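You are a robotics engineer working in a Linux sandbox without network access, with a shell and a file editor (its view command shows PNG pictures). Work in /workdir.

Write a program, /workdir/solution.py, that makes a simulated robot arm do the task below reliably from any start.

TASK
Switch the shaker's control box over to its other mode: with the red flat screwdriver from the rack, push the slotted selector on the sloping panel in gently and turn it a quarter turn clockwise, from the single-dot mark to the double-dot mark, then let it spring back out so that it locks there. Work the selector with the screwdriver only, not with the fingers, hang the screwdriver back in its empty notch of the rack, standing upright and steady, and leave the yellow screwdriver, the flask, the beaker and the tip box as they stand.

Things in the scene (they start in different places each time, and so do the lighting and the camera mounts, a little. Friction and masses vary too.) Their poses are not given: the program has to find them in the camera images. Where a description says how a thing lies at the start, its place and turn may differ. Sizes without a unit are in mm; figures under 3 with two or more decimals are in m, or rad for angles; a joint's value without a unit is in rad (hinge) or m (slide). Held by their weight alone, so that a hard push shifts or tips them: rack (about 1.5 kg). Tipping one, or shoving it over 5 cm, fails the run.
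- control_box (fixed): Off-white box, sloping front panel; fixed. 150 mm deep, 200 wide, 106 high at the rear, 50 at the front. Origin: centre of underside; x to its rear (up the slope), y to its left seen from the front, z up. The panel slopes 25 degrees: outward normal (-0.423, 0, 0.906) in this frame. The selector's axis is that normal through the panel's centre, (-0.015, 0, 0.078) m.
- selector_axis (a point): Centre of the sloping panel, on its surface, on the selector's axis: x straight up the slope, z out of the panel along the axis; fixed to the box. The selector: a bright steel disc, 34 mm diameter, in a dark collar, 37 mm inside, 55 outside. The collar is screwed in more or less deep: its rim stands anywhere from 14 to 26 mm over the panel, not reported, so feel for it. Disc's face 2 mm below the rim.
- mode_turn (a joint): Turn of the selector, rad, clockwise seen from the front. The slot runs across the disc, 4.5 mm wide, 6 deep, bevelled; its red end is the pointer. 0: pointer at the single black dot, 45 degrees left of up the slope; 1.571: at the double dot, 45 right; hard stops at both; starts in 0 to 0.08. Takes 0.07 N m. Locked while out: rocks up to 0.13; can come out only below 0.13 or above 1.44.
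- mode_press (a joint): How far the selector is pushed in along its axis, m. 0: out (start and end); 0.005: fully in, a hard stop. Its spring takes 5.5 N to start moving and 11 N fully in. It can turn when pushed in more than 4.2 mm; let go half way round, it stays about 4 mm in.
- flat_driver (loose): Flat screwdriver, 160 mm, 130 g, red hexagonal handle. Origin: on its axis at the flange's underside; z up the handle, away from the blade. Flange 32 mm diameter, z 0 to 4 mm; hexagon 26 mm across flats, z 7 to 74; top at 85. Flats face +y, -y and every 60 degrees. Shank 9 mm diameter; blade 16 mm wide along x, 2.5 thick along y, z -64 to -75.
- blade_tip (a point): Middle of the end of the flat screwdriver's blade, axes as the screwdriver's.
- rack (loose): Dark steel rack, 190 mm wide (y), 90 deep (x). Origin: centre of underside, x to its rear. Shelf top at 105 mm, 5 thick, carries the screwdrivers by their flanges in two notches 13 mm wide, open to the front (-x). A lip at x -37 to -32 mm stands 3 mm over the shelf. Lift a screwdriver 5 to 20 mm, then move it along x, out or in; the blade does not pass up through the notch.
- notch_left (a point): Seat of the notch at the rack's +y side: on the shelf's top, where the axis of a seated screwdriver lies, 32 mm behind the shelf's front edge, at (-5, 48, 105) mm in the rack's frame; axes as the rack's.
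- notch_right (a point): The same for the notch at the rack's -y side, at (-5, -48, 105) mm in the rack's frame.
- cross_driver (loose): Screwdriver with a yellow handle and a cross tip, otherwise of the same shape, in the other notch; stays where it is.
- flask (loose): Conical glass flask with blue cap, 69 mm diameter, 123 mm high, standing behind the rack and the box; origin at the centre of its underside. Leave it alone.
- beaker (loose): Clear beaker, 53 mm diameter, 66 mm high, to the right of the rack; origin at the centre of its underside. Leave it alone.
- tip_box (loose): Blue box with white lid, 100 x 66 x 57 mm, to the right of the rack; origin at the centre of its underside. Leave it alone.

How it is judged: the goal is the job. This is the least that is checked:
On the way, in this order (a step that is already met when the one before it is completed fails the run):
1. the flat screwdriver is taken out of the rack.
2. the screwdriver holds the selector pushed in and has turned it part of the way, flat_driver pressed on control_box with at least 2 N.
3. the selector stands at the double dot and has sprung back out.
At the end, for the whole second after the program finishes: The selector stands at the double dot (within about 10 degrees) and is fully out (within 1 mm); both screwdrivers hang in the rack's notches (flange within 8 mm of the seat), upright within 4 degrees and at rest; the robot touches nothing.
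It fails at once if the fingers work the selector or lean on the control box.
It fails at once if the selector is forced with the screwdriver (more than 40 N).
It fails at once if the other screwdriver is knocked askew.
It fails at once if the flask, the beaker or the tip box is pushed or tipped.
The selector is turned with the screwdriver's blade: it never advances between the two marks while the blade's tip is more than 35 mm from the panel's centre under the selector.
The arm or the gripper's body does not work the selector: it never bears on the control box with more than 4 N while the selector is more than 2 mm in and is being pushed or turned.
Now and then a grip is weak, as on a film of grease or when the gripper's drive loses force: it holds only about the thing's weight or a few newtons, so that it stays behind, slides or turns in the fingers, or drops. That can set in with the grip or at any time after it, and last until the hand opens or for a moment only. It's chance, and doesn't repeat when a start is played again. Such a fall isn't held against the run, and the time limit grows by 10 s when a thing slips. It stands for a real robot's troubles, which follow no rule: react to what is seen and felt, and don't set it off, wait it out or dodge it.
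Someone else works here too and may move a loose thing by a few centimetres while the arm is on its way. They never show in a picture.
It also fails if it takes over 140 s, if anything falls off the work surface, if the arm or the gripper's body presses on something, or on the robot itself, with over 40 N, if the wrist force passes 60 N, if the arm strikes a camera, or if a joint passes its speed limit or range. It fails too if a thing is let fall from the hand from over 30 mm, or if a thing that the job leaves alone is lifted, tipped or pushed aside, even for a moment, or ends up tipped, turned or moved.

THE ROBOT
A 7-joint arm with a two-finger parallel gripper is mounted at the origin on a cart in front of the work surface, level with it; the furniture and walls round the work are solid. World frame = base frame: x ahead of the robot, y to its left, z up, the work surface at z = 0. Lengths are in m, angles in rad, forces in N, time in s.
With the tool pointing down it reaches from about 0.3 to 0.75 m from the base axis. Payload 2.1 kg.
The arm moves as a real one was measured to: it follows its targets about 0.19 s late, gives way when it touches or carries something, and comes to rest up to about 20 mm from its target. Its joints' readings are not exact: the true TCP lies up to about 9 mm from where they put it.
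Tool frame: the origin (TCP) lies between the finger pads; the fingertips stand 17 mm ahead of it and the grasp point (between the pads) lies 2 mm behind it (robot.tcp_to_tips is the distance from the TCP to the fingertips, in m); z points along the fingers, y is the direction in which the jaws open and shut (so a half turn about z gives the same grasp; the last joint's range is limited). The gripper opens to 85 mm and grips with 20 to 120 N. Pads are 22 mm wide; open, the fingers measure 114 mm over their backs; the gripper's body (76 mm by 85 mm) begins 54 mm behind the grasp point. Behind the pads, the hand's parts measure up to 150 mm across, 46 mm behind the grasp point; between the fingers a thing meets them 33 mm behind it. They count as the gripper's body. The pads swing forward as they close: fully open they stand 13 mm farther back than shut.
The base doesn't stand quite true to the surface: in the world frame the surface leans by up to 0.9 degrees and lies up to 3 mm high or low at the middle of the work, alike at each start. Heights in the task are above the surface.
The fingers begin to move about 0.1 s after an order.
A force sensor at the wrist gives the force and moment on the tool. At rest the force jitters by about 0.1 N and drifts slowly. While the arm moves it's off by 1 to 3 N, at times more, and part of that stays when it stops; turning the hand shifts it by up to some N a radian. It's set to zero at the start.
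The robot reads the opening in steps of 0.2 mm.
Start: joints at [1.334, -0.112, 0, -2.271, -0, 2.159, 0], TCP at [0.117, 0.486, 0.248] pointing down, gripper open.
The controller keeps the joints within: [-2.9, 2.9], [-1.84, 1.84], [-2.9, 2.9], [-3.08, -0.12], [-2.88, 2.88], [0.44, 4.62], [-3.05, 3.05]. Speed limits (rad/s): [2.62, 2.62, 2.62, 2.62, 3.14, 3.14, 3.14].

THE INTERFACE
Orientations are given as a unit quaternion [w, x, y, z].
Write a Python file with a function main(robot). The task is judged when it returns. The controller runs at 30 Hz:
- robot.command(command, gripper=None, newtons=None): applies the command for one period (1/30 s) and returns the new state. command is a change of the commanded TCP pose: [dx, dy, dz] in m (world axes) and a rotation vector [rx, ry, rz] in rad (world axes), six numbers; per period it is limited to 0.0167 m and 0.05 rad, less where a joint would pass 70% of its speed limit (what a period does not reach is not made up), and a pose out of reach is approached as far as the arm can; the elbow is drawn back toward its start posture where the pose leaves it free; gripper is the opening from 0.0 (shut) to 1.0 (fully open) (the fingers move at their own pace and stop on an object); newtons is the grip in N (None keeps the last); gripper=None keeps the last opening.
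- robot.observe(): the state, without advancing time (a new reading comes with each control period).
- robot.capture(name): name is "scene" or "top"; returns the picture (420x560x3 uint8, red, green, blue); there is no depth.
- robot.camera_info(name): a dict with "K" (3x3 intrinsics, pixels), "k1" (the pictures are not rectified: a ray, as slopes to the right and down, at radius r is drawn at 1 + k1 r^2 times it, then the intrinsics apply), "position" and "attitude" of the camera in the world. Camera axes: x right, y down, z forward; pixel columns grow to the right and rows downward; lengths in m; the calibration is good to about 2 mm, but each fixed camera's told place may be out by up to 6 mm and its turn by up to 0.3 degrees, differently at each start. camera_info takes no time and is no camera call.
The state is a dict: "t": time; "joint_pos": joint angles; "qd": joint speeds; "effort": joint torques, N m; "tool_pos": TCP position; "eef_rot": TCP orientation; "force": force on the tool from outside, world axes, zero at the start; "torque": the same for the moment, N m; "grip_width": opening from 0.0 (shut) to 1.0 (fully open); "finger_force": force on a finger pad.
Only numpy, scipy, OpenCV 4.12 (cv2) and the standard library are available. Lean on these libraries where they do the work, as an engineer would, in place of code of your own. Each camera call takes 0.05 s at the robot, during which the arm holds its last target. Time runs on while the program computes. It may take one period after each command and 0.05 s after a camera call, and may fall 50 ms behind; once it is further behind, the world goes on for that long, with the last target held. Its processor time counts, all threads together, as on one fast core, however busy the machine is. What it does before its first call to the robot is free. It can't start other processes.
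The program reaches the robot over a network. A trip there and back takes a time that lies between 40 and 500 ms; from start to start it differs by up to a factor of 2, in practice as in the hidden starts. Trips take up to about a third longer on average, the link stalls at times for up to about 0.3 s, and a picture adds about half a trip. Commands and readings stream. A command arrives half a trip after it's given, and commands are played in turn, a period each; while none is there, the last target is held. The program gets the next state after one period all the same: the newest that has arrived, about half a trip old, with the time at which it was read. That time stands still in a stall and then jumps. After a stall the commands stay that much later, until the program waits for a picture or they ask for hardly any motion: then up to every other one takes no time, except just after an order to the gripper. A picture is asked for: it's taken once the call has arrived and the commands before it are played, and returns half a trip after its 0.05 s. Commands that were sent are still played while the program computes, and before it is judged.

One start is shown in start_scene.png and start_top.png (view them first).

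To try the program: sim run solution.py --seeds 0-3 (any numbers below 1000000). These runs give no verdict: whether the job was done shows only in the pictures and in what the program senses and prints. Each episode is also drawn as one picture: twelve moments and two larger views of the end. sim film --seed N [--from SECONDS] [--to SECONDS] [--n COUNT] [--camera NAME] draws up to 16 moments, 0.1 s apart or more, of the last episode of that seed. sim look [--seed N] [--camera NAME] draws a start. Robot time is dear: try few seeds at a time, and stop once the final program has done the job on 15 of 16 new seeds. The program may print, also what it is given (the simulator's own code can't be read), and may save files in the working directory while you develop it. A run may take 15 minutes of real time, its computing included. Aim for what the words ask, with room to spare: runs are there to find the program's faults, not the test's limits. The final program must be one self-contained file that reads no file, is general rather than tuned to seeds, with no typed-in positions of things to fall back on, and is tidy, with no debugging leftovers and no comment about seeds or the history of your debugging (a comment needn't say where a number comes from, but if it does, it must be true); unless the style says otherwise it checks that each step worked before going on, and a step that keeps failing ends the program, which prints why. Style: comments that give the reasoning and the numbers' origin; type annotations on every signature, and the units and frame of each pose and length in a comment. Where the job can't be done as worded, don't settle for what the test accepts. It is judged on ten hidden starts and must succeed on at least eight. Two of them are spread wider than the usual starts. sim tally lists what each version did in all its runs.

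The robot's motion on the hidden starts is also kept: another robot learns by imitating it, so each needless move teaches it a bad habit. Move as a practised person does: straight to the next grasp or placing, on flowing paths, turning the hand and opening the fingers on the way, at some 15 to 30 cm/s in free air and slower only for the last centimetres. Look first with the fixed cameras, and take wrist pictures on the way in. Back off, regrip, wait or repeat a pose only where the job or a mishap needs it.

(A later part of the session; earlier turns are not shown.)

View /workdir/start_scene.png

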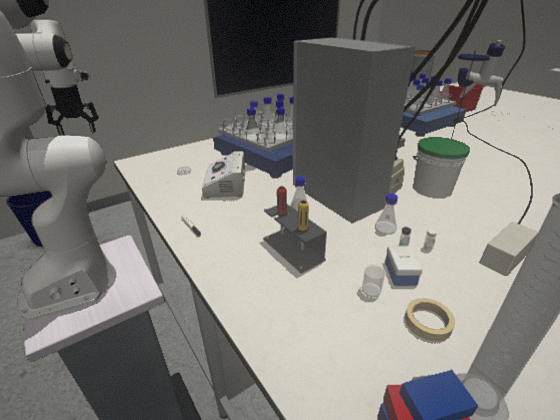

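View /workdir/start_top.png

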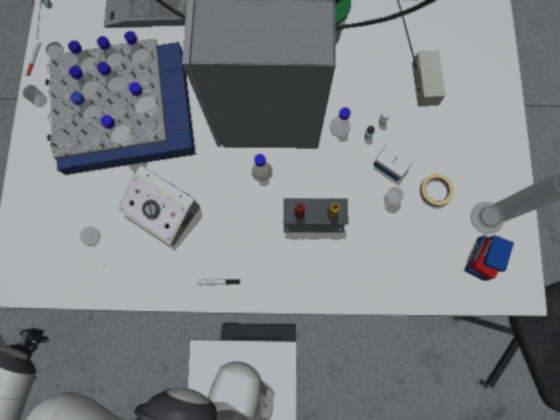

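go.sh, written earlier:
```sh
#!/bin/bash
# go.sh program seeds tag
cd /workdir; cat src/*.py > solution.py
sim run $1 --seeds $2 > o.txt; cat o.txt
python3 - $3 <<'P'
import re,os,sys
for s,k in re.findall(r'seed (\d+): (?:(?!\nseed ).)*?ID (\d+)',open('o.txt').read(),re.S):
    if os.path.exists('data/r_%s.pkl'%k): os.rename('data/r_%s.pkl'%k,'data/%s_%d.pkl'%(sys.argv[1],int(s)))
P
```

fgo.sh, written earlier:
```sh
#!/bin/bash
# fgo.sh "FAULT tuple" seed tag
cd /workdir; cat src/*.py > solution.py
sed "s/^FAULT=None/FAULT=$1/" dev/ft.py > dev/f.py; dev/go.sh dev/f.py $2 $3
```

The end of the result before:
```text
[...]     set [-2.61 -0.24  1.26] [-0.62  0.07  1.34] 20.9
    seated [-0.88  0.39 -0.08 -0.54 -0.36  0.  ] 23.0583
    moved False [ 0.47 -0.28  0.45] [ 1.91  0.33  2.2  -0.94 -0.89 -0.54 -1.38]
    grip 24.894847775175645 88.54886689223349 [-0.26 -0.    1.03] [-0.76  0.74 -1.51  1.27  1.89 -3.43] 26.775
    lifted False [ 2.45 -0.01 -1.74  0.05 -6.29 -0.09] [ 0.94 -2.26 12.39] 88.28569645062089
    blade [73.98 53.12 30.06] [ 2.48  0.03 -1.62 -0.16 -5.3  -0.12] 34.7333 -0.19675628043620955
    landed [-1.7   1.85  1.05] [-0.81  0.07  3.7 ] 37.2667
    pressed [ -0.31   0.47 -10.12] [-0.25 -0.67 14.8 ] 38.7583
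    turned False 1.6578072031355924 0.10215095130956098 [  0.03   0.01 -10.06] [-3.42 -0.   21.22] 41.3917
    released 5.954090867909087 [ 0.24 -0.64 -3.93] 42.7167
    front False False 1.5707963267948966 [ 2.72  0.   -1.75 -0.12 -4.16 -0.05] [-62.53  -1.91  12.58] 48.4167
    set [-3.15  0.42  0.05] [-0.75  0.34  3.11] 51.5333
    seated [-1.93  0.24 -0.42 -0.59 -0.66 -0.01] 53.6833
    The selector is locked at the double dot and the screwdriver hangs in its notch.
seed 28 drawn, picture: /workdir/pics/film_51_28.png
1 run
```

```bash
cd /workdir && export OMP_NUM_THREADS=1 && cat > dev/hv.py <<'P'
from lib import *
from pv import pics
import copy
P=pics(sys.argv[1]); ims=[]
for i in map(int,sys.argv[2:]):
    p=P[i]; s=copy.deepcopy(p.scene); s.backdrop={'top':P[0],'scene':P[1]}; s.follow_hand([p]); x=s.state; c=S.hand_pose(x,p.joints)[:3,3]-(0,0,.05)
    sg=lambda:[s.handle_sighting(p,0),s.shank_sighting(p,0),s.hand_sighting(p,0)]
    ims+=[overlay(p,x,[],c,36,6,.6),overlay(p,x,sg(),c,36,6,.6)]
    print('before',S.absorb(s.belief.copy(),sg(),1))
    try: print(s.follow_held([p],False),s.state[S.DRIVER]*1e3,S.absorb(s.belief.copy(),sg(),1))
    except Exception as e: print(e)
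    ims+=[overlay(p,s.state,sg(),c,36,6,.6)]
cv2.imwrite('pics/m.png',mont(ims,3))
P
python3 - <<'P'
import sys; sys.path.insert(0,'dev')
from pv import pics
print([(i,p.name[0],round(p.t,1)) for i,p in enumerate(pics('f3_27'))])
P
python3 dev/hv.py f3_27 4 10 12
```

View /workdir/pics/m.png

```text
[(0, 't', 0.3), (1, 's', 0.9), (2, 't', 5.3), (3, 's', 5.9), (4, 's', 9.1), (5, 't', 9.8), (6, 's', 10.3), (7, 's', 13.6), (8, 't', 15.2), (9, 's', 15.8), (10, 's', 19.0), (11, 't', 19.7), (12, 's', 20.2), (13, 't', 20.9), (14, 's', 21.5), (15, 't', 22.2), (16, 's', 22.7), (17, 't', 23.5), (18, 's', 24.0), (19, 't', 24.9), (20, 's', 25.4), (21, 't', 26.1), (22, 's', 26.6)]
before [0.5460282330377197, 0.0, 0.5778826730839289]
True [ -2.22  -0.01  -5.4    0.04 175.1   -0.  ] [0.39146776315155024, 0.0, 0.5784611983353418]
before [0.4723476414544677, 0.0, 0.5819941659887775]
True [ -4.13  -0.01  -5.49  -0.   152.06   0.12] [0.7009092167993164, 0.0, 0.5803156106203964]
before [0.6466667007720948, 0.0, 0.6106801697316687]
the red handle is not seen between the fingers
```

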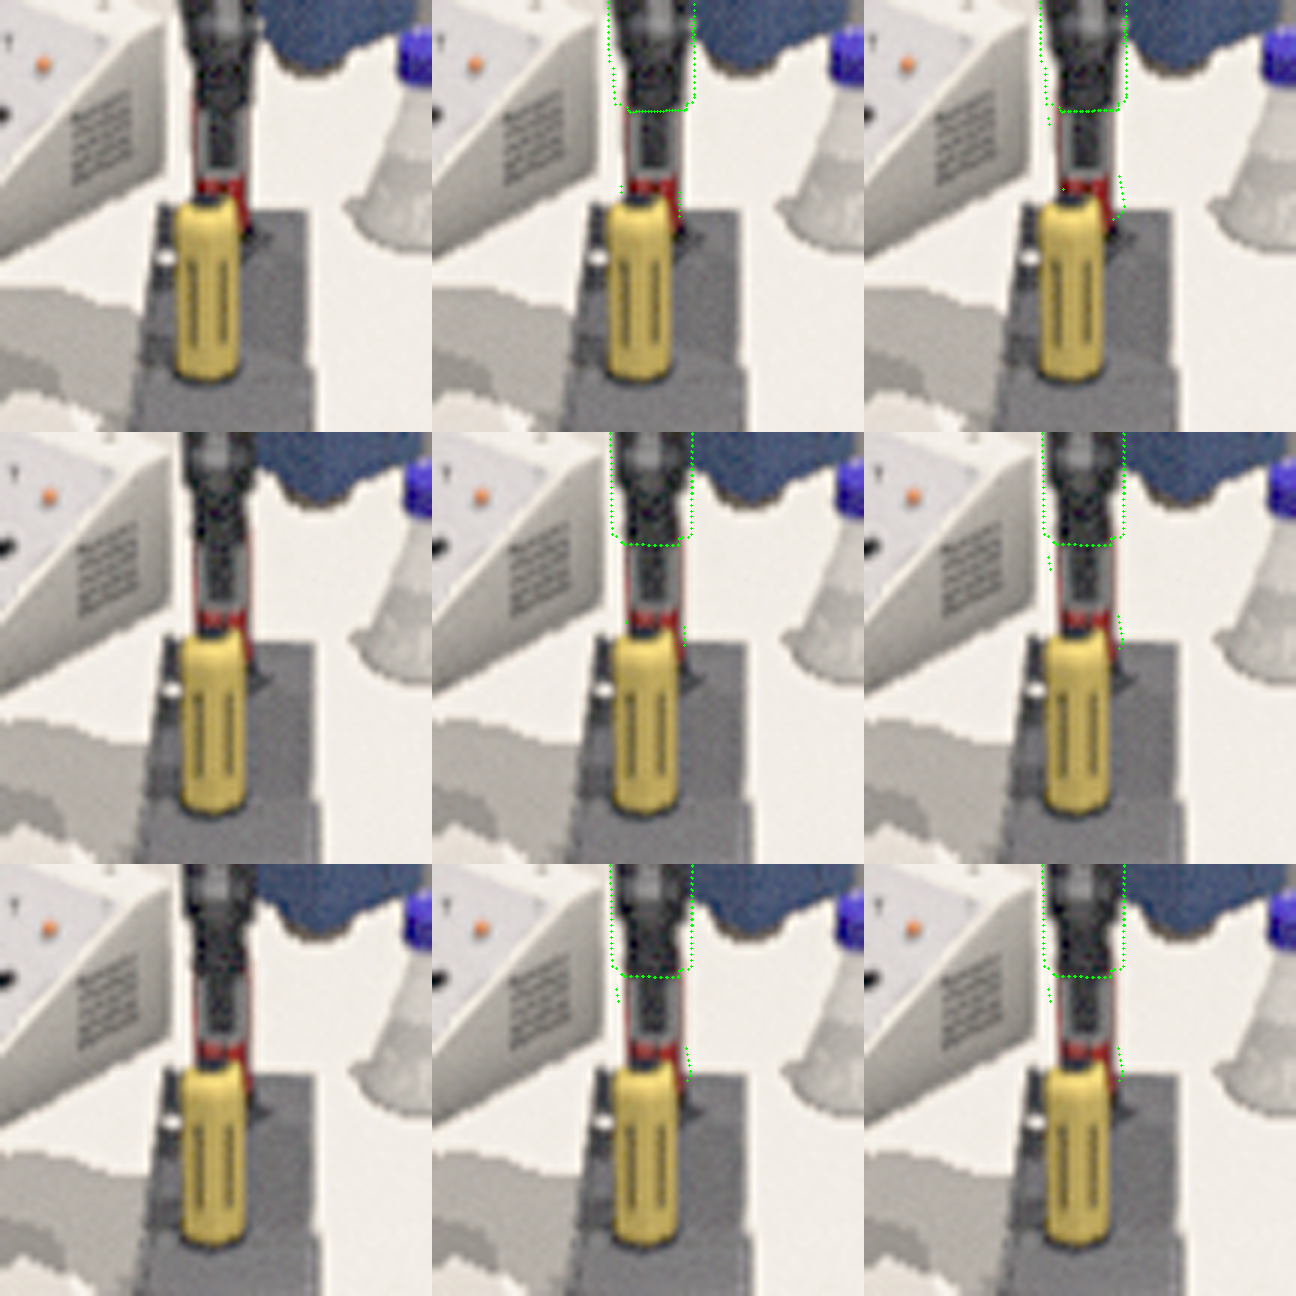

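```bash
cd /workdir && export OMP_NUM_THREADS=1 && python3 - <<'P'
import sys; sys.path.insert(0,'dev')
from lib import *
for f in sorted(glob.glob('data/t[56]_*.pkl')+glob.glob('data/f*_*.pkl')):
    D=pickle.load(open(f,'rb')); P=D['pics']; out=[]
    for a,b in zip(P,P[1:]):
        if a['state']['grip_width']>.5 and b['state']['grip_width']<.4 and abs(a['state']['tool_pos'][2]-b['state']['tool_pos'][2])<.08:
            out.append('%.2f(%d)'%(b['state']['force'][2]-a['state']['force'][2],b['state']['finger_force']))
    print(f,*out)
P
```

```text
data/f1_24.pkl -1.46(88)
data/f1_25.pkl -0.93(9) -1.90(88) -1.74(88)
data/f2_24.pkl -1.45(88) -1.69(88)
data/f2_26.pkl -1.11(88)
data/f3_27.pkl -1.43(88) -1.22(88)
data/f3_28.pkl -2.05(88) -1.78(88)
data/t5_10.pkl -0.37(3) -1.31(18) -1.00(88)
data/t5_11.pkl -1.31(88)
data/t5_12.pkl -1.73(88)
data/t5_5.pkl -0.96(88)
data/t5_6.pkl -1.25(88)
data/t5_7.pkl -1.36(88)
data/t5_8.pkl -1.03(88)
data/t5_9.pkl -1.57(88)
data/t6_20.pkl -1.32(88)
data/t6_21.pkl -1.37(88)
data/t6_22.pkl -1.65(88)
data/t6_23.pkl -2.11(88) -1.84(88)
```

```bash
cd /workdir && export OMP_NUM_THREADS=1 && python3 - <<'P'
import sys; sys.path.insert(0,'dev')
from ed import *
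J='src/d_job.py'; V='src/b_vision.py'
between(V,'    def follow_held(','    def hangs_in_notch(','''    def foot_is_hidden(self, side_view: Picture) -> bool:
        """Whether the yellow handle or the hand hides the red handle's lower end, by which a slip shows."""
        foot = carry(self.driver_pose(self.state, side_view.joints), lathe((0.004, 0.004), sides=8))
        return bool(hidden(side_view, self.state, foot, self.screens(side_view, "rack", "red", "arm")).any())

    def follow_held(self, pictures: Sequence[Picture], suspect: bool) -> bool:
        """Update the screwdriver's pose in the hand from pictures, the side view last; returns whether it slipped.

        Between flat pads it can only slide in the tool's x and z and swing about its y. If the
        grip is suspect, the pose known before is given up even when no slip shows. Where the
        pictures cannot tell, that suspicion is the answer.
        """
        def sightings(reach: int) -> list[Sighting]:
            return [self.shank_sighting(side_view, reach), *(self.handle_sighting(p, reach) for p in pictures)]

        side_view, before = pictures[-1], self.belief.copy()
        play = (0.003, 0.0003, 0.005, 0.003, 0.05, 0.005)
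        if self.foot_is_hidden(side_view):
            self.belief.loosen(DRIVER, np.multiply(play, suspect))
            absorb(self.belief, sightings(1), 2)
            return suspect
        trials = np.tile(self.state, (24 * 61, 1))
        slide, swing = (grid.ravel() for grid in np.meshgrid(np.arange(-5, 19) * 0.0025, np.arange(-30, 31) * 0.04))
        axis = -self.held[:3, 2]  # toward the tip
        trials[:, DRIVER] = np.c_[carry(pose(rotvec=vector(0, swing, 0)), axis) * slide[:, None], vector(0, swing, 0)]
        trials[:, DRIVER.start] += self.state[DRIVER.start]
        drivers = self.driver_pose(trials, side_view.joints)
        red = side_view.sample("red", side_view.project(
            self.state, carry(drivers, vector(0, 0, [0.012, 0.018, 0.024, -0.012, -0.018])))[0])
        score = np.clip(red, 0, 50) @ (1, 1, 1, -1, -1) / 3 + self.steel_seen(side_view, drivers)
        # Seen edge on, a swing hardly shows: then the least change is the likeliest.
        best = np.argmax(score - 15 * np.abs(swing - self.state[DRIVER][4]) - 200 * np.abs(slide))
        self.belief.reset(DRIVER, trials[best, DRIVER], play)
        shank_fit, *handle_fits = absorb(self.belief, sightings(1))
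        if max(handle_fits) < 0.3:
            self.belief = before
            return suspect
        ends = [(0, 0, 0), (0, 0, -0.060)]
        old, new = (side_view.project(state, carry(self.driver_pose(state, side_view.joints), ends))[0]
                    for state in (before.mean, self.state))
        at_flange, at_blade = np.linalg.norm(new - old, axis=1)  # pixels, each about 3 mm
        slipped = at_flange > 1.2 or (at_blade > 1.8 and shank_fit > 0.6)
        if not slipped and not suspect:
            self.belief = before
            absorb(self.belief, sightings(1), 2)
        return bool(slipped)

''')
between(J,'    def take_out(','    # ---- working the selector','''    def take_out(self) -> None:
        arm, scene = self.arm, self.scene
        axes = scene.seat_pose(scene.state)[:3, :3]
        self.carry_along([(pose(axes @ (0, 0, LIFT)) @ arm.goal, 0.03)])
        # A handle that stayed behind would drag the rack along by its lip.
        pictures = self.look()
        known = scene.belief.copy()
        if scene.foot_is_hidden(pictures[-1]):
            stayed = (self.unladen - arm.force())[2] < WEIGHT / 2
        else:
            stayed = self.check_held(pictures) and self.off_seat(scene.state)[2] < 0.006
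        print('lifted', scene.foot_is_hidden(pictures[-1]), stayed, scene.state[DRIVER] * 1e3, self.off_seat(scene.state) * 1e3, arm.state['finger_force'])  #DBG
        if stayed or self.grip_is_weak():
            raise Mishap("the handle slipped as it was lifted")
        scene.belief = known  # over the box it is seen far better than here
        self.carry_along([(pose(axes @ (-OUT, 0, 0)) @ arm.goal, 0.055)], limit=2.2)

''')
edit(J,'''        free = arm.force(6)

        def bumped() -> bool:
            return np.linalg.norm(arm.force() - free) > 5
''','''        self.unladen = arm.force(6)

        def bumped() -> bool:
            return np.linalg.norm(arm.force() - self.unladen) > 5
''',"arm.force() - free, gap(arm.tool, goal) * 1e3, arm.state['t'])  #DBG\n        if self.grip_is_weak() or not ON","arm.force() - self.unladen, gap(arm.tool, goal) * 1e3, arm.state['t'])  #DBG\n        if self.grip_is_weak() or not ON",
'''        self.aside = 0.0  # m''','''        self.unladen = np.zeros(3)  # N, world: what the wrist read just before that grasp
        self.aside = 0.0  # m''')
P
python3 - <<'P'
import sys; sys.path.insert(0,'/workdir/dev')
from lib import *
from pv import pics
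import copy
for f in sorted(glob.glob('data/t[56]_*.pkl')+glob.glob('data/f*_*.pkl')):
    D=pickle.load(open(f,'rb')); P=pics(f[5:-4]); out=[]; L=D['log']
    for i,p in enumerate(P):
        if p.name=='scene' and p.scene.held is not None and p.opening>.018:
            s=copy.deepcopy(p.scene); s.backdrop={'top':P[0],'scene':P[1]}; out.append('%d%s'%(i,'H' if s.foot_is_hidden(p) else ''))
    n=D['pics'][4]['n']; F=np.array([l[2]['force'] for l in L[n:n+50]]); F0=D['pics'][4]['state']['force']
    F3=np.array([F[k:k+3].mean(0) for k in range(len(F)-3)])
    print(f,*out,'pull-out max %.1f'%np.linalg.norm(F3-F0,axis=1)[:34].max())
P
```

```text
data/f1_24.pkl 4 9H 18 19 pull-out max 1.9
data/f1_25.pkl 4 8 13 17 19 21 pull-out max 1.9
data/f2_24.pkl 4 10H 14 16 18 pull-out max 1.6
data/f2_26.pkl 4 6 14 pull-out max 1.8
data/f3_27.pkl 4H 6H 10H 12H 14H 16H 18H 20H 22H pull-out max 3.2
data/f3_28.pkl 4 6 8 12 14 16 pull-out max 1.8
data/t5_10.pkl 4 8 12 14 16 pull-out max 1.5
data/t5_11.pkl 4H 6 8 pull-out max 0.9
data/t5_12.pkl 4H 6 8 pull-out max 2.1
data/t5_5.pkl 4 6 8 pull-out max 1.7
data/t5_6.pkl 4 6 8 pull-out max 1.3
data/t5_7.pkl 4 6 8 pull-out max 1.2
data/t5_8.pkl 4 6 8 pull-out max 1.0
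data/t5_9.pkl 4 6 8 pull-out max 1.0
data/t6_20.pkl 4 6 8 pull-out max 0.9
data/t6_21.pkl 4 6 8 pull-out max 1.6
data/t6_22.pkl 4 6 7 9 pull-out max 1.9
data/t6_23.pkl 4 5 9 11 12 14 pull-out max 1.6
```

```bash
cd /workdir && export OMP_NUM_THREADS=1 && python3 - <<'P'
import sys; sys.path.insert(0,'dev')
from ed import *
J='src/d_job.py'; V='src/b_vision.py'
edit(J,'0.055)], limit=2.2)','0.055)], limit=3.5)',
'''        arm.glide(legs, self.in_hand())
        free = arm.force(6)  # still from before the flange arrived
        for _ in range(40):
            arm.step(pose((0, 0, -0.003 * PERIOD)) @ arm.goal)
            if (arm.force() - free)[2] > 0.8:
                break
        offset = self.off_seat(scene.state)
        print('set', offset * 1e3, arm.force() - free, arm.state['t'])  #DBG
        if np.linalg.norm(offset) > 0.012:
            raise Mishap("the screwdriver has not reached its seat")
''','''        aloft = arm.force(6)[2]
        arm.glide(legs, self.in_hand())
        landed = min(arm.force(6)[2] + 0.8, aloft + 2)  # N; the readings are still from before the flange arrived
        for _ in range(40):
            arm.step(pose((0, 0, -0.003 * PERIOD)) @ arm.goal)
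            if arm.force()[2] > landed:
                break
        offset = self.off_seat(scene.state)
        print('set', offset * 1e3, arm.force()[2] - aloft, arm.state['t'])  #DBG
        if np.linalg.norm(offset[:2]) > 0.010:
            raise Mishap("the screwdriver has not reached its seat")
        early = arm.tool[2, 3] - arm.goal[2, 3]
        if early > 0.006:  # it sat lower in the hand than known: the opening hand would drop on to it
            arm.glide([(pose((0, 0, early)) @ arm.goal, 0.03)], np.eye(4))
''',
'''                    best = min(best, (np.abs(postures[0] - START_JOINTS)[1:] @ (1, 1, 1, 1, 1, 0.5), turn))
''','''                    contortion = np.abs(postures[0] - START_JOINTS)[1:] @ (1, 1, 1, 1, 1, 0.5)
                    in_the_way = max(tools[0][:2, 2] @ self.scene.backdrop["scene"].told[:2, 2], 0)  # of the camera
                    best = min(best, (contortion + 4 * in_the_way, turn))
''')
edit(V,'''            absorb(self.belief, sightings(1), 2)
            return suspect''','''            absorb(self.belief, sightings(1))
            return suspect''')
P
python3 - <<'P'
import sys; sys.path.insert(0,'/workdir/dev')
from lib import *
from pv import pics
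import copy
P=pics('f2_24'); s=copy.deepcopy(P[9].scene); s.backdrop={'top':P[0],'scene':P[1]}; s.follow_hand(P[9:11]); print(s.follow_held(P[9:11],False),s.state[S.DRIVER]*1e3)
P
dev/fgo.sh "('press_and_turn',1,60,26.25,None)" 27 f4;  dev/fgo.sh "('take_out',1,2,26.3,None)" 11 f4;  dev/fgo.sh "('take_out',1,30,26.27,None)" 28 f4
```

```text
False [ -1.26  -0.45   0.57   1.71 -79.06  -0.04]
seed 27: ran (43.56 s, 0.65 s of it while the program computed)
  peaks (forces smoothed over 0.04 s; joint_speed as a share of its limit): {'wrist_N': 16.97, 'joint_speed': 0.35}
  printed:
    ID 470853
    selector 1.3877787807814457e-17 1 [0.5  0.21 0.31]
    moved False [ 0.47 -0.15 -0.58] [ 0.72  0.75  0.77 -0.15  0.05  0.    0.68]
    grip 24.894847775175645 88.6470239656046 [-0.03  0.14  0.89] [ 0.04 -0.33 -0.11 -1.12 -0.36 -2.25] 7.7417
    lifted True False [ 0.1  -0.   -0.15  0.01  0.08  0.  ] [ 0.56  3.53 11.83] 88.26442055404186
    blade [91.36 71.74 49.7 ] [ 1.24 -0.   -0.2   0.05 -2.31 -0.01] 14.0917 -0.5454491360040491
    landed [-1.44  1.22  0.52] [-0.82  0.8   3.52] 16.5417
    drop [ 0.54 -1.46 -3.69] [ 0.   -1.33 -2.49] [ 0.06 -1.04 -0.05] 17.0667
    pressed [ -1.7   -1.15 -10.38] [-0.4  -1.12 11.51] 18.1833
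    FAULT 19.0167
    turned False 1.6915344639155643 0.09100821758088674 [ -0.27   3.28 -13.26] [-0.19  0.26 14.45] 20.9
    released 3.645132737714232 [ 3.2  -2.14 -6.89] 22.6
    front True False 1.5000000000000002 [ 1.25 -0.   -0.11  0.05 -2.43 -0.01] [-60.54   1.64  15.82] 26.1833
    set [-2.23 -1.17 -5.03] -0.22850195074867002 33.6417
    35.7 s: the screwdriver is not seen in its notch
    ends [25.186317443847656, 6.5491495579481125] 1.0
    Stopped: the screwdriver has fallen where the hand cannot get at it
seed 27 drawn, picture: /workdir/pics/film_52_27.png
1 run
seed 11: ran (46.67 s, 0.88 s of it while the program computed)
  peaks (forces smoothed over 0.04 s; joint_speed as a share of its limit): {'wrist_N': 19.23, 'joint_speed': 0.39}
  printed:
    ID 325859
    selector 1.3877787807814457e-17 1 [0.49 0.27 0.04]
    moved False [ 0.42 -0.26 -0.74] [ 0.87 -0.18  0.91 -0.56 -1.51 -0.02 -1.82]
    grip 24.894847775175645 88.40452124364674 [-0.5  -0.23  2.15] [ 0.13 -1.56  0.31 -1.42 -0.98 -6.04] 9.0917
    FAULT 9.125
    lifted True True [ -0.76   0.03  13.99  -0.07 -56.16   0.03] [0.64 3.72 1.01] 0.10668653696797037
    10.4 s: the handle slipped as it was lifted
    stock [ -1.44   0.02  14.67  -0.02 -35.9    0.14] [0.8  3.47 0.18] 0.08412723908350017 True
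    set [-1.55  1.52 -0.59] 0.2325058605611928 14.1917
    seated [ 0.74  0.34 -0.31  0.11  0.05  0.  ] 16.4
    moved False [ 0.42 -0.26 -0.74] [ 1.37  0.89  1.76 -1.14 -1.11 -1.29 -2.75]
    grip 24.894847775175645 88.38971447898075 [-0.06  0.05  0.04] [-1.5  -0.7  -1.67 -0.88  4.22 -3.99] 20.4167
    lifted True False [ 0.6  -0.03 -1.76  0.15  0.48  0.  ] [ 2.74  0.9  12.95] 88.23995576240122
    blade [26.49 55.93 35.32] [ 0.9  -0.02 -1.65  0.14 -4.08  0.08] 27.475 0.12701137012519126
    landed [-1.74 -2.02 -3.65] [-0.47  0.08  2.63] 29.6833
    pressed [ 1.26 -2.22 -8.66] [-0.15  0.48 12.69] 31.0
    turned False 1.6659637184982972 0.09091163675213236 [-0.55 -2.53 -8.71] [-2.02  0.37 18.86] 33.6417
    released 6.100872071260991 [-0.51 -2.65 -2.66] 34.9417
    front False False 1.5600000000000003 [  0.92  -0.02  -1.74   0.06 -12.32   0.06] [-60.49  -1.32  12.13] 39.8917
    set [-0.65 -1.05 -0.18] 1.2670684214697276 43.025
    seated [ 0.71  0.1  -0.36  0.09 -0.09  0.  ] 45.1167
    The selector is locked at the double dot and the screwdriver hangs in its notch.
seed 11 drawn, picture: /workdir/pics/film_53_11.png
1 run
seed 28: ran (55.47 s, 0.85 s of it while the program computed)
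  peaks (forces smoothed over 0.04 s; joint_speed as a share of its limit): {'wrist_N': 19.93, 'joint_speed': 0.41}
  printed:
    ID 454005
    selector 0.08000000000000004 1 [0.56 0.35 0.24]
    moved False [ 0.47 -0.28  0.45] [ 1.78 -0.55  1.87 -0.   -0.73  0.7  -0.59]
    grip 24.894847775175645 88.75638715457171 [-0.19 -0.06  1.15] [-0.54 -1.23 -0.18 -1.24  0.59 -4.13] 8.675
    lifted False False [ 0.3  -0.03 -0.9   0.13 -4.58 -0.04] [ 2.88 -0.55 11.16] 88.37964890990406
    FAULT 10.3333
    11.1 s: the grip weakened
    stock [  1.27  -0.02  -1.76   0.01 -14.31   0.07] [-60.58   0.72  12.33] 9.747924232506193 True
    front False False 0.08000000000000004 [  1.59  -0.03  -1.82  -0.01 -20.3    0.09] [-62.     1.05  10.97] 14.6083
    set [-2.76 -0.1   0.83] 1.5563221448351154 21.1667
    seated [-0.72  0.09 -0.2  -0.6  -0.42  0.  ] 23.2583
    moved False [ 0.47 -0.28  0.45] [ 1.7   0.04  1.93 -0.73 -1.32 -0.13 -1.01]
    grip 24.894847775175645 88.48251089570113 [-0.32 -0.01  0.32] [-1.42 -0.29 -1.26  1.07  1.99 -4.04] 27.0
    lifted False False [ 1.67 -0.03 -1.68  0.15 -0.41 -0.03] [ 0.09 -2.12 12.16] 88.3614545938326
    blade [73.99 55.63 35.2 ] [ 1.8   0.02 -1.47 -0.09 -1.49 -0.03] 34.8333 -0.19134855525733024
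    landed [-1.59  0.1  -3.62] [0.42 0.28 0.35] 37.65
    pressed [ -1.06   0.19 -10.27] [ 0.73 -0.25 12.38] 38.8667
    turned False 1.6583228910984424 0.09620038430684827 [  0.12   0.42 -10.37] [-2.73  0.75 20.  ] 41.5
    released 5.998573016478048 [ 0.51 -0.98 -4.28] 42.8417
    front False False 1.5600000000000003 [ 2.47 -0.01 -1.65  0.01 -4.13  0.03] [-63.32  -1.83  11.87] 48.5667
    set [-2.19  0.17 -0.04] 3.5794061373120813 51.6833
    seated [-1.23  0.49  0.06 -0.82 -0.51  0.  ] 53.875
    The selector is locked at the double dot and the screwdriver hangs in its notch.
seed 28 drawn, picture: /workdir/pics/film_54_28.png
1 run
```

```bash
cd /workdir && export OMP_NUM_THREADS=1 && python3 dev/pv2.py f4_27 6 8 9 10; python3 dev/lp.py f4_27 18 36; sim film --seed 27 --from 22 --to 37 --n 16
```

View /workdir/pics/m.png

View /workdir/pics/p.png

```text
picture: /workdir/pics/part_1_27.png
```

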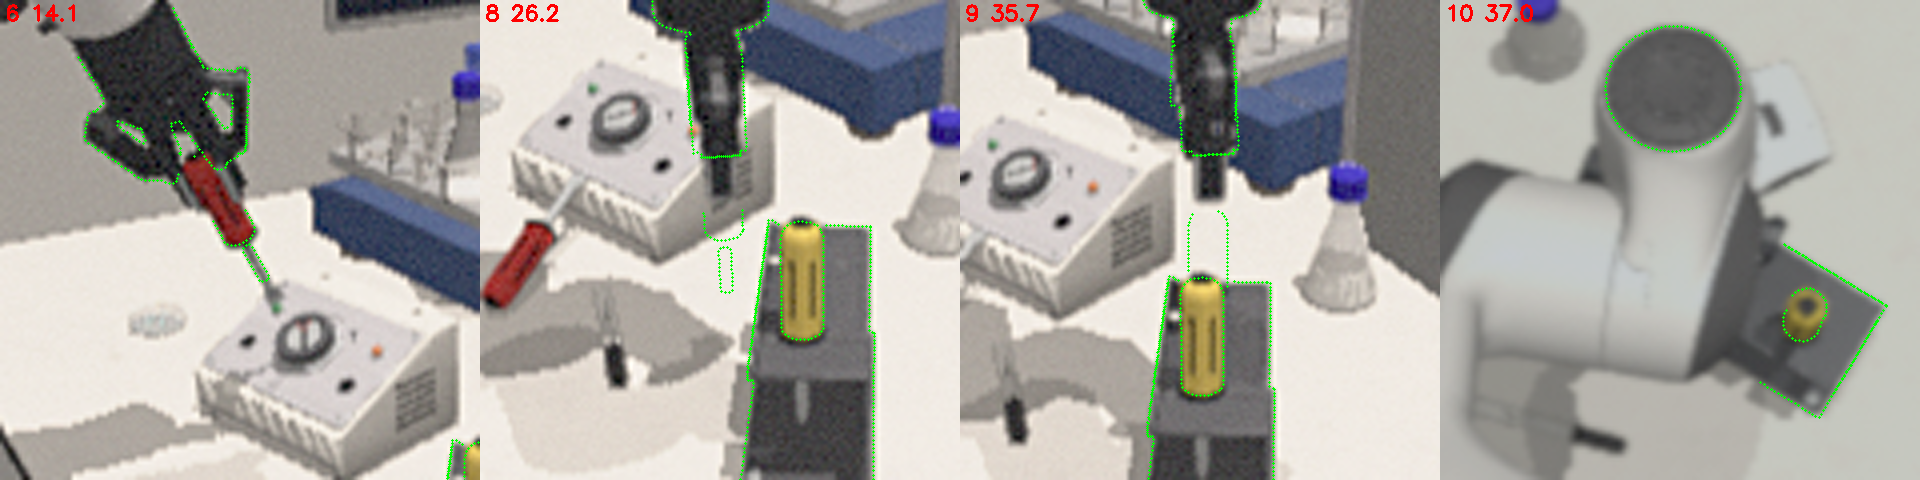

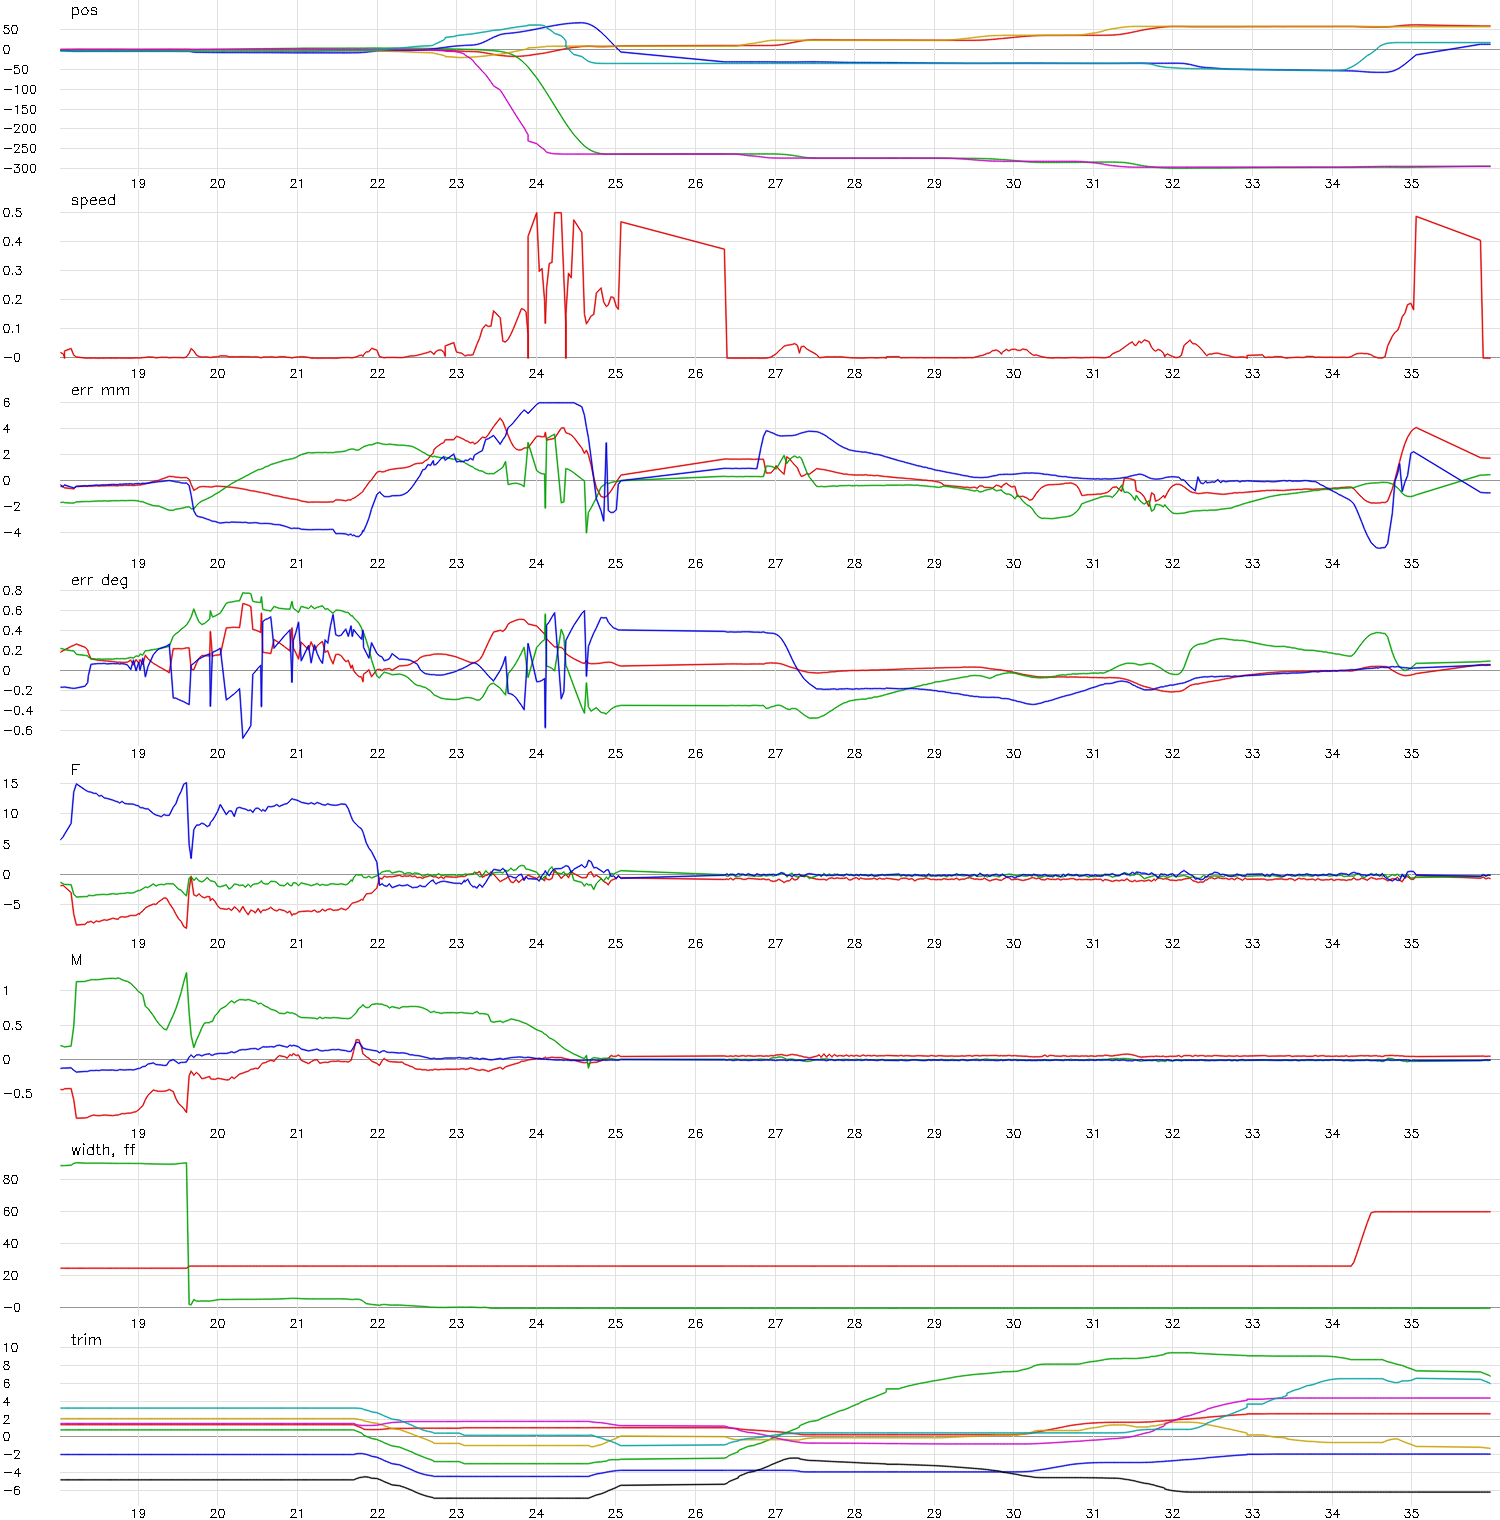

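```bash
cd /workdir && export OMP_NUM_THREADS=1 && cat > dev/mc.py <<'P'
from lib import *
from pv import pics
import copy,types
def job(s):
    J=S.Job.__new__(S.Job); J.scene=s; J.arm=types.SimpleNamespace(joints=S.START_JOINTS,posture=S.START_JOINTS); J.grasp_heading=0; return J
def attempt(s):
    J=job(s); t=time.time()
    try: tool,high=J.fallen_grasp()
    except S.Failure: return 'nograsp',time.time()-t
    d=s.driver_pose(s.state,S.START_JOINTS); s=copy.copy(s); s.belief=s.belief.copy(); s.held=S.inverse(tool)@d; s.lying=None; s.belief.reset(S.DRIVER,0,.001); J.scene=s
    try: J.hanging_turn()
    except S.Failure: return 'nohang %d'%np.degrees(np.arcsin(-s.held[2,2])),time.time()-t
    return 'ok %d'%round(np.degrees(np.arcsin(-s.held[2,2]))),time.time()-t
P=pics('f4_27'); s=copy.deepcopy(P[-1].scene); s.backdrop={'top':P[0],'scene':P[1]}; s.seat_driver(); print(s.find_fallen(P[-2],P[-1]),s.lying[:3,3],s.lying[:3,2],attempt(s))
rng=np.random.default_rng(0); import collections; C=collections.Counter(); T=[]
for i in range(20):
    a,b=start(i); s=S.Scene(); s.survey(a,b); k=0
    while k<4:
        p0=S.carry(s.seat_pose(s.state),(-.062,0,0)); p1=S.face_pose(s.state)[:3,3]; u=rng.random(); c=p0+(p1-p0)*u+rng.normal(0,.07,3); c[2]=.015
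        d=S.pose(c,(0,0,rng.uniform(-np.pi,np.pi)))@S.pose(rotvec=(0,np.pi/2,0))@S.pose((0,0,-.02))
        if s.clearance(S.carry(d,S.vector(0,0,np.linspace(0,.085,5))))<.016 or s.clearance(S.carry(d,[(0,0,-.07)]))<0 or c[0]<.27: continue
        k+=1; s.lying=d; s.belief.reset(S.DRIVER,0,.001); r,t=attempt(s); C[r]+=1; T.append(t)
        if r[:2]!='ok': print(i,r,c[:2],d[:2,2],'clear %.3f'%s.clearance(S.carry(d,[(0,0,.04)])))
print(C,np.mean(T),np.max(T))
P
python3 dev/mc.py | grep -v ^ends
```

```text
True [0.37 0.15 0.03] [-0.73 -0.68 -0.13] ('nograsp', 0.03678178787231445)
0 nograsp [ 0.42 -0.15] [0.59 0.81] clear 0.054
0 nograsp [ 0.42 -0.12] [ 0.63 -0.78] clear 0.048
1 nograsp [ 0.55 -0.04] [-0.91 -0.41] clear 0.018
2 nograsp [0.41 0.06] [-0.34 -0.94] clear 0.031
3 nograsp [ 0.41 -0.19] [0.46 0.89] clear 0.033
4 nograsp [ 0.39 -0.06] [-0.99  0.15] clear 0.053
5 nograsp [ 0.4  -0.02] [-0.85  0.52] clear 0.034
5 nograsp [ 0.4  -0.05] [1.   0.04] clear 0.038
6 nograsp [0.53 0.08] [0.71 0.7 ] clear 0.023
6 nograsp [ 0.35 -0.03] [-0.8  0.6] clear 0.110
6 nograsp [0.35 0.25] [0.58 0.82] clear 0.035
9 nograsp [ 0.48 -0.05] [ 1.   -0.09] clear 0.073
9 nograsp [0.37 0.08] [-1.   -0.04] clear 0.052
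10 nograsp [ 0.48 -0.1 ] [-0.04 -1.  ] clear 0.032
12 nograsp [ 0.3  -0.03] [-0.96 -0.28] clear 0.098
12 nograsp [0.43 0.01] [0.95 0.31] clear 0.041
13 nograsp [ 0.46 -0.01] [0.95 0.31] clear 0.040
13 nograsp [ 0.35 -0.16] [1.   0.02] clear 0.073
14 nograsp [0.42 0.07] [-0.45  0.89] clear 0.032
14 nograsp [0.43 0.05] [-0.61  0.79] clear 0.034
15 nograsp [ 0.34 -0.24] [ 0.11 -0.99] clear 0.062
15 nograsp [ 0.35 -0.15] [-0.04 -1.  ] clear 0.068
16 nograsp [ 0.41 -0.12] [ 0.79 -0.61] clear 0.063
16 nograsp [ 0.43 -0.08] [ 0.22 -0.97] clear 0.052
17 nograsp [ 0.36 -0.14] [-0.88  0.48] clear 0.088
18 nograsp [0.31 0.01] [-0.99  0.15] clear 0.127
19 nograsp [ 0.39 -0.11] [-0.87 -0.49] clear 0.048
Counter({'ok 45': 34, 'nograsp': 27, 'ok 25': 12, 'ok 35': 7}) 1.0533963322639466 2.3296728134155273
```

```bash
cd /workdir && export OMP_NUM_THREADS=1 && python3 - <<'P'
import sys; sys.path.insert(0,'dev')
from ed import *
J='src/d_job.py'
between(J,'        options = []\n        for lean in np.radians([45','    def pick_up(','''        for least_room in (0.008, 0.001):  # m
            for lean, along in product(np.radians([45, 35, 25, 12, 0]), (0.040, 0.056, 0.026, 0.066)):
                ahead = -np.cos(lean) * up - np.sin(lean) * axis
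                options = []
                for jaws in (across, -across):
                    tool = pose(carry(driver, (0, 0, along)) + 0.009 * up)  # the pads' corners just clear the bench
                    tool[:3, :3] = np.c_[np.cross(jaws, ahead), jaws, ahead]
                    high = posture_for(pose((0, 0, SWING_HEIGHT - tool[2, 3])) @ tool)
                    if high is not None and posture_for(tool) is not None and all(
                            self.room(pose((0, 0, z)) @ tool, PICK_OPENING) > least_room for z in (0, 0.03, 0.06, 0.1)):
                        options.append((abs(high[6]), tool, high))
                if options:
                    return options[np.argmin([option[0] for option in options])][1:]
        raise Failure("the screwdriver has fallen where the hand cannot get at it")

''')
edit('src/a_head.py','from typing import','from itertools import product\nfrom typing import')
edit(J,'PICK_OPENING = 0.050','PICK_OPENING = 0.044')
P
python3 dev/mc.py | grep -v ^ends
```

```text
True [0.37 0.15 0.03] [-0.73 -0.68 -0.13] ('nohang 0', 0.6355006694793701)
0 nograsp [ 0.42 -0.15] [0.59 0.81] clear 0.054
0 nograsp [ 0.42 -0.12] [ 0.63 -0.78] clear 0.048
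1 nograsp [ 0.55 -0.04] [-0.91 -0.41] clear 0.018
2 nograsp [0.41 0.06] [-0.34 -0.94] clear 0.031
3 nograsp [ 0.41 -0.19] [0.46 0.89] clear 0.033
5 nograsp [ 0.4  -0.05] [1.   0.04] clear 0.038
6 nograsp [0.53 0.08] [0.71 0.7 ] clear 0.023
6 nograsp [0.35 0.25] [0.58 0.82] clear 0.035
9 nohang 0 [ 0.48 -0.05] [ 1.   -0.09] clear 0.073
9 nohang 0 [0.37 0.08] [-1.   -0.04] clear 0.052
10 nograsp [ 0.48 -0.1 ] [-0.04 -1.  ] clear 0.032
12 nograsp [ 0.3  -0.03] [-0.96 -0.28] clear 0.098
12 nograsp [0.43 0.01] [0.95 0.31] clear 0.041
13 nograsp [ 0.46 -0.01] [0.95 0.31] clear 0.040
14 nograsp [0.42 0.07] [-0.45  0.89] clear 0.032
14 nograsp [0.43 0.05] [-0.61  0.79] clear 0.034
15 nograsp [ 0.34 -0.24] [ 0.11 -0.99] clear 0.062
15 nohang 0 [ 0.35 -0.15] [-0.04 -1.  ] clear 0.068
16 nohang 0 [ 0.43 -0.08] [ 0.22 -0.97] clear 0.052
18 nograsp [0.31 0.01] [-0.99  0.15] clear 0.127
19 nograsp [ 0.39 -0.11] [-0.87 -0.49] clear 0.048
Counter({'ok 45': 35, 'nograsp': 17, 'ok 12': 11, 'ok 35': 7, 'ok 25': 6, 'nohang 0': 4}) 0.7189297288656235 1.5939059257507324
```

```bash
cd /workdir && export OMP_NUM_THREADS=1 && sed -i 's/np.radians(\[45, 35, 25, 12, 0\])/np.radians([45, 35, 25, 12])/' src/d_job.py && python3 - <<'P'
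base=open('dev/t2.py').read()
def mk(n,patch): open('dev/%s.py'%n,'w').write(base.replace("def main(robot):",patch+"\ndef main(robot):"))
mk('g1','''
_t=S.Job.tool_over_seat
S.Job.tool_over_seat=lambda self,o,t:_t(self,np.add(o,(0,.0055,0)),t)
''')
mk('g2','''
_q=S.Touch.torque; G=[0]
def torque(self):
    if G[0] in (0,id(self)) and self.turned()>.5: G[0]=id(self); G.append(self); return .3
    return _q(self)
S.Touch.torque=torque
''')
mk('g3','''
_b=S.Scene.blade_misfits; G=[0]
def bm(self,p):
    m=_b(self,p); G[0]+=1
    return np.roll(m,1) if G[0]==1 else m
S.Scene.blade_misfits=bm
''')
P
dev/go.sh dev/g1.py 29 g1; dev/go.sh dev/g2.py 30 g2; dev/go.sh dev/g3.py 31 g3
```

```text
seed 29: ran (50.25 s, 0.95 s of it while the program computed)
  peaks (forces smoothed over 0.04 s; joint_speed as a share of its limit): {'wrist_N': 19.42, 'joint_speed': 0.37}
  printed:
    ID 713479
    selector 0.020000000000000018 1 [0.44 0.27 0.4 ]
    moved False [ 0.53 -0.32 -0.01] [ 1.82  1.28  1.81 -0.41 -0.72 -0.44 -1.05]
    grip 24.894847775175645 88.53739117272198 [ 0.14  0.28 -0.14] [-0.33 -0.75  0.9  -1.16  1.22 -2.88] 10.025
    lifted False False [-0.54  0.    0.77  0.02  0.17 -0.02] [ 3.1   0.44 11.39] 88.26485199853778
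    blade [69.63 41.4  47.53] [ 0.58  0.    0.55 -0.08  0.9   0.01] 18.0583 -0.5688126693532167
    landed [ 2.01  2.91 -0.53] [-0.82  0.45  3.1 ] 20.9583
    drop [ 3.05  0.43 -4.12] [ 0.   -0.53 -2.44] [-0.2  -0.67  0.03] 21.4333
    pressed [ -0.48   0.52 -11.52] [-0.25  0.4  12.11] 22.725
    turned False 1.5736255009420408 0.08307112027981897 [  0.23   2.12 -11.59] [-1.5   1.9  18.25] 25.45
    released 5.501052295896244 [ 0.95  1.11 -5.63] 26.9333
    front False False 1.5707963267948966 [ 0.32  0.02  0.72 -0.05 -1.6   0.13] [-61.75   4.29  10.81] 32.4917
    blocked [-17.61   3.63  14.56] [-0.45 -0.54 -0.03] 34.65
    35.7 s: the shank has missed the notch
    stock [ 0.34  0.01  0.76  0.12 -1.77  0.23] [-58.04   5.55  11.8 ] 88.38890452869236 False
    front False False 1.5600000000000003 [ 0.41  0.01  0.84  0.29 -2.47  0.29] [-59.13   2.76  11.89] 39.8417
    set [-1.15  2.67 -0.21] 2.5280400531237226 46.4917
    seated [-1.93  0.24 -0.28 -0.46 -0.83 -0.  ] 48.6583
    The selector is locked at the double dot and the screwdriver hangs in its notch.
seed 29 drawn, picture: /workdir/pics/film_55_29.png
1 run
seed 30: ran (51.04 s, 0.83 s of it while the program computed)
  peaks (forces smoothed over 0.04 s; joint_speed as a share of its limit): {'wrist_N': 20.26, 'joint_speed': 0.42}
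  printed:
    ID 214643
    selector 0.060000000000000026 -1 [0.43 0.27 0.11]
    moved False [ 0.54 -0.11 -0.31] [ 2.26 -0.41  2.28  0.19 -0.97  0.47 -3.04]
    grip 24.894847775175645 88.4645953704603 [ 0.08 -0.35  0.38] [-0.36 -0.13 -0.38  0.5   0.35 -3.85] 8.2333
    lifted False False [ 0.33 -0.01 -0.88  0.07 -0.22 -0.01] [ 2.99  1.97 12.06] 88.24297587038018
    blade [37.99 41.93 47.78] [ 0.63  0.01 -0.6   0.   -7.41  0.12] 15.0917 0.13755083324560272
    blade [69.94 49.66 59.22] [ 0.82 -0.01 -0.69  0.13 -9.74  0.15] 16.4583 -0.17787782679519878
    landed [-0.73  1.27 -4.04] [ 0.15 -0.05  0.55] 20.35
    pressed [  0.73   1.59 -10.65] [ 0.43 -0.66 13.62] 21.5833
    turned True 0.5560952403636192 0.10940495681902719 [  1.13   0.11 -10.56] [ 0.08 -0.98 16.18] 23.1917
    released 1.4653223282382888 [-0.82  1.06 -4.64] 25.1083
    26.9 s: the selector has not locked at the double dot
    stock [ 0.5  -0.07 -0.72  0.49 -6.3   0.29] [-279.3   350.37  100.33] 88.82262261235155 False
    blade [36.06 67.13 57.61] [ 0.42 -0.09 -0.79  0.7  -4.7   0.34] 30.4417 -1.8478985259869085
    landed [-2.73  0.03 -7.79] [ 0.62 -0.08 -0.24] 32.7
    pressed [-2.73 -0.73 -9.96] [ 1.11  1.48 11.82] 35.3667
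    turned False 1.6475833899204682 0.07833650784698479 [ -2.43   0.26 -10.12] [ 0.47 -0.54 18.5 ] 37.2333
    released 5.281646027244735 [-1.37  0.74 -3.9 ] 38.525
    front False False 1.5400000000000003 [ 0.29 -0.07 -0.9   0.5  -4.55  0.34] [-61.43  -2.45  13.75] 44.175
    set [-0.74 -1.26 -0.44] 1.9984573528877307 47.3417
    seated [ 0.25 -0.54 -0.8   0.04 -0.37 -0.  ] 49.45
    The selector is locked at the double dot and the screwdriver hangs in its notch.
seed 30 drawn, picture: /workdir/pics/film_56_30.png
1 run
seed 31: ran (55.9 s, 0.88 s of it while the program computed)
  peaks (forces smoothed over 0.04 s; joint_speed as a share of its limit): {'wrist_N': 18.62, 'joint_speed': 0.4}
  printed:
    ID 317210
    selector 0.08000000000000004 1 [ 0.58  0.05 -0.21]
    moved False [ 0.48 -0.34 -0.02] [ 0.46 -0.12  0.47  0.43 -0.03  0.22 -0.43]
    grip 24.894847775175645 88.4620951116085 [-0.09  0.09 -0.76] [ 0.53  0.67 -0.42  0.36  0.6   1.11] 8.3833
    lifted False False [ 0.85  0.01 -0.61 -0.05  0.38  0.03] [ 2.3   0.4  12.58] 88.24748771265149
    blade [ 50.69  74.46 101.28] [ 2.24  0.01 -0.53 -0.01 -4.03 -0.08] 14.725 -0.22674013700935838
    landed [-0.78  0.7  -0.23] [-0.86 -0.03  3.93] 16.7583
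    23.2 s: the blade does not find the slot
    stock [ 2.64  0.02 -0.56  0.02 -5.33 -0.17] [ 35.62 354.91  95.57] 88.61632618121803 False
    blade [ 74.06 111.76  94.77] [ 2.9   0.02 -0.46  0.06 -7.3  -0.22] 26.0 -0.16258729273174352
    landed [-0.16  0.73 -0.12] [-0.42 -0.38  3.1 ] 27.925
    34.2 s: the blade does not find the slot
    stock [  3.13   0.03  -0.36   0.1  -10.39  -0.34] [ 34.64 355.92  95.98] 88.54747937992215 False
    blade [ 68.98 125.75  60.83] [  3.3    0.04  -0.33   0.14 -11.79  -0.39] 37.0667 -0.1635044623294148
    landed [-0.82  2.15 -0.13] [-0.52  0.38  3.99] 39.5917
    pressed [ -2.15   0.05 -10.9 ] [ 0.23 -0.36 11.86] 41.05
    turned False 1.667041233849459 0.09826434845450771 [ -0.39   1.46 -10.97] [ 0.37  0.13 16.96] 43.7083
    released 6.040877781811976 [ 0.54  0.5  -4.93] 45.0083
    front False False 1.5707963267948966 [  2.64   0.09  -0.54  -0.23 -11.99  -0.28] [-61.81  -1.6   14.41] 49.2583
    set [-2.84 -1.12  0.57] 1.6214095433198215 52.325
    seated [-2.28  0.61  0.39 -0.58 -0.78  0.  ] 54.3333
    The selector is locked at the double dot and the screwdriver hangs in its notch.
seed 31 drawn, picture: /workdir/pics/film_57_31.png
1 run
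```

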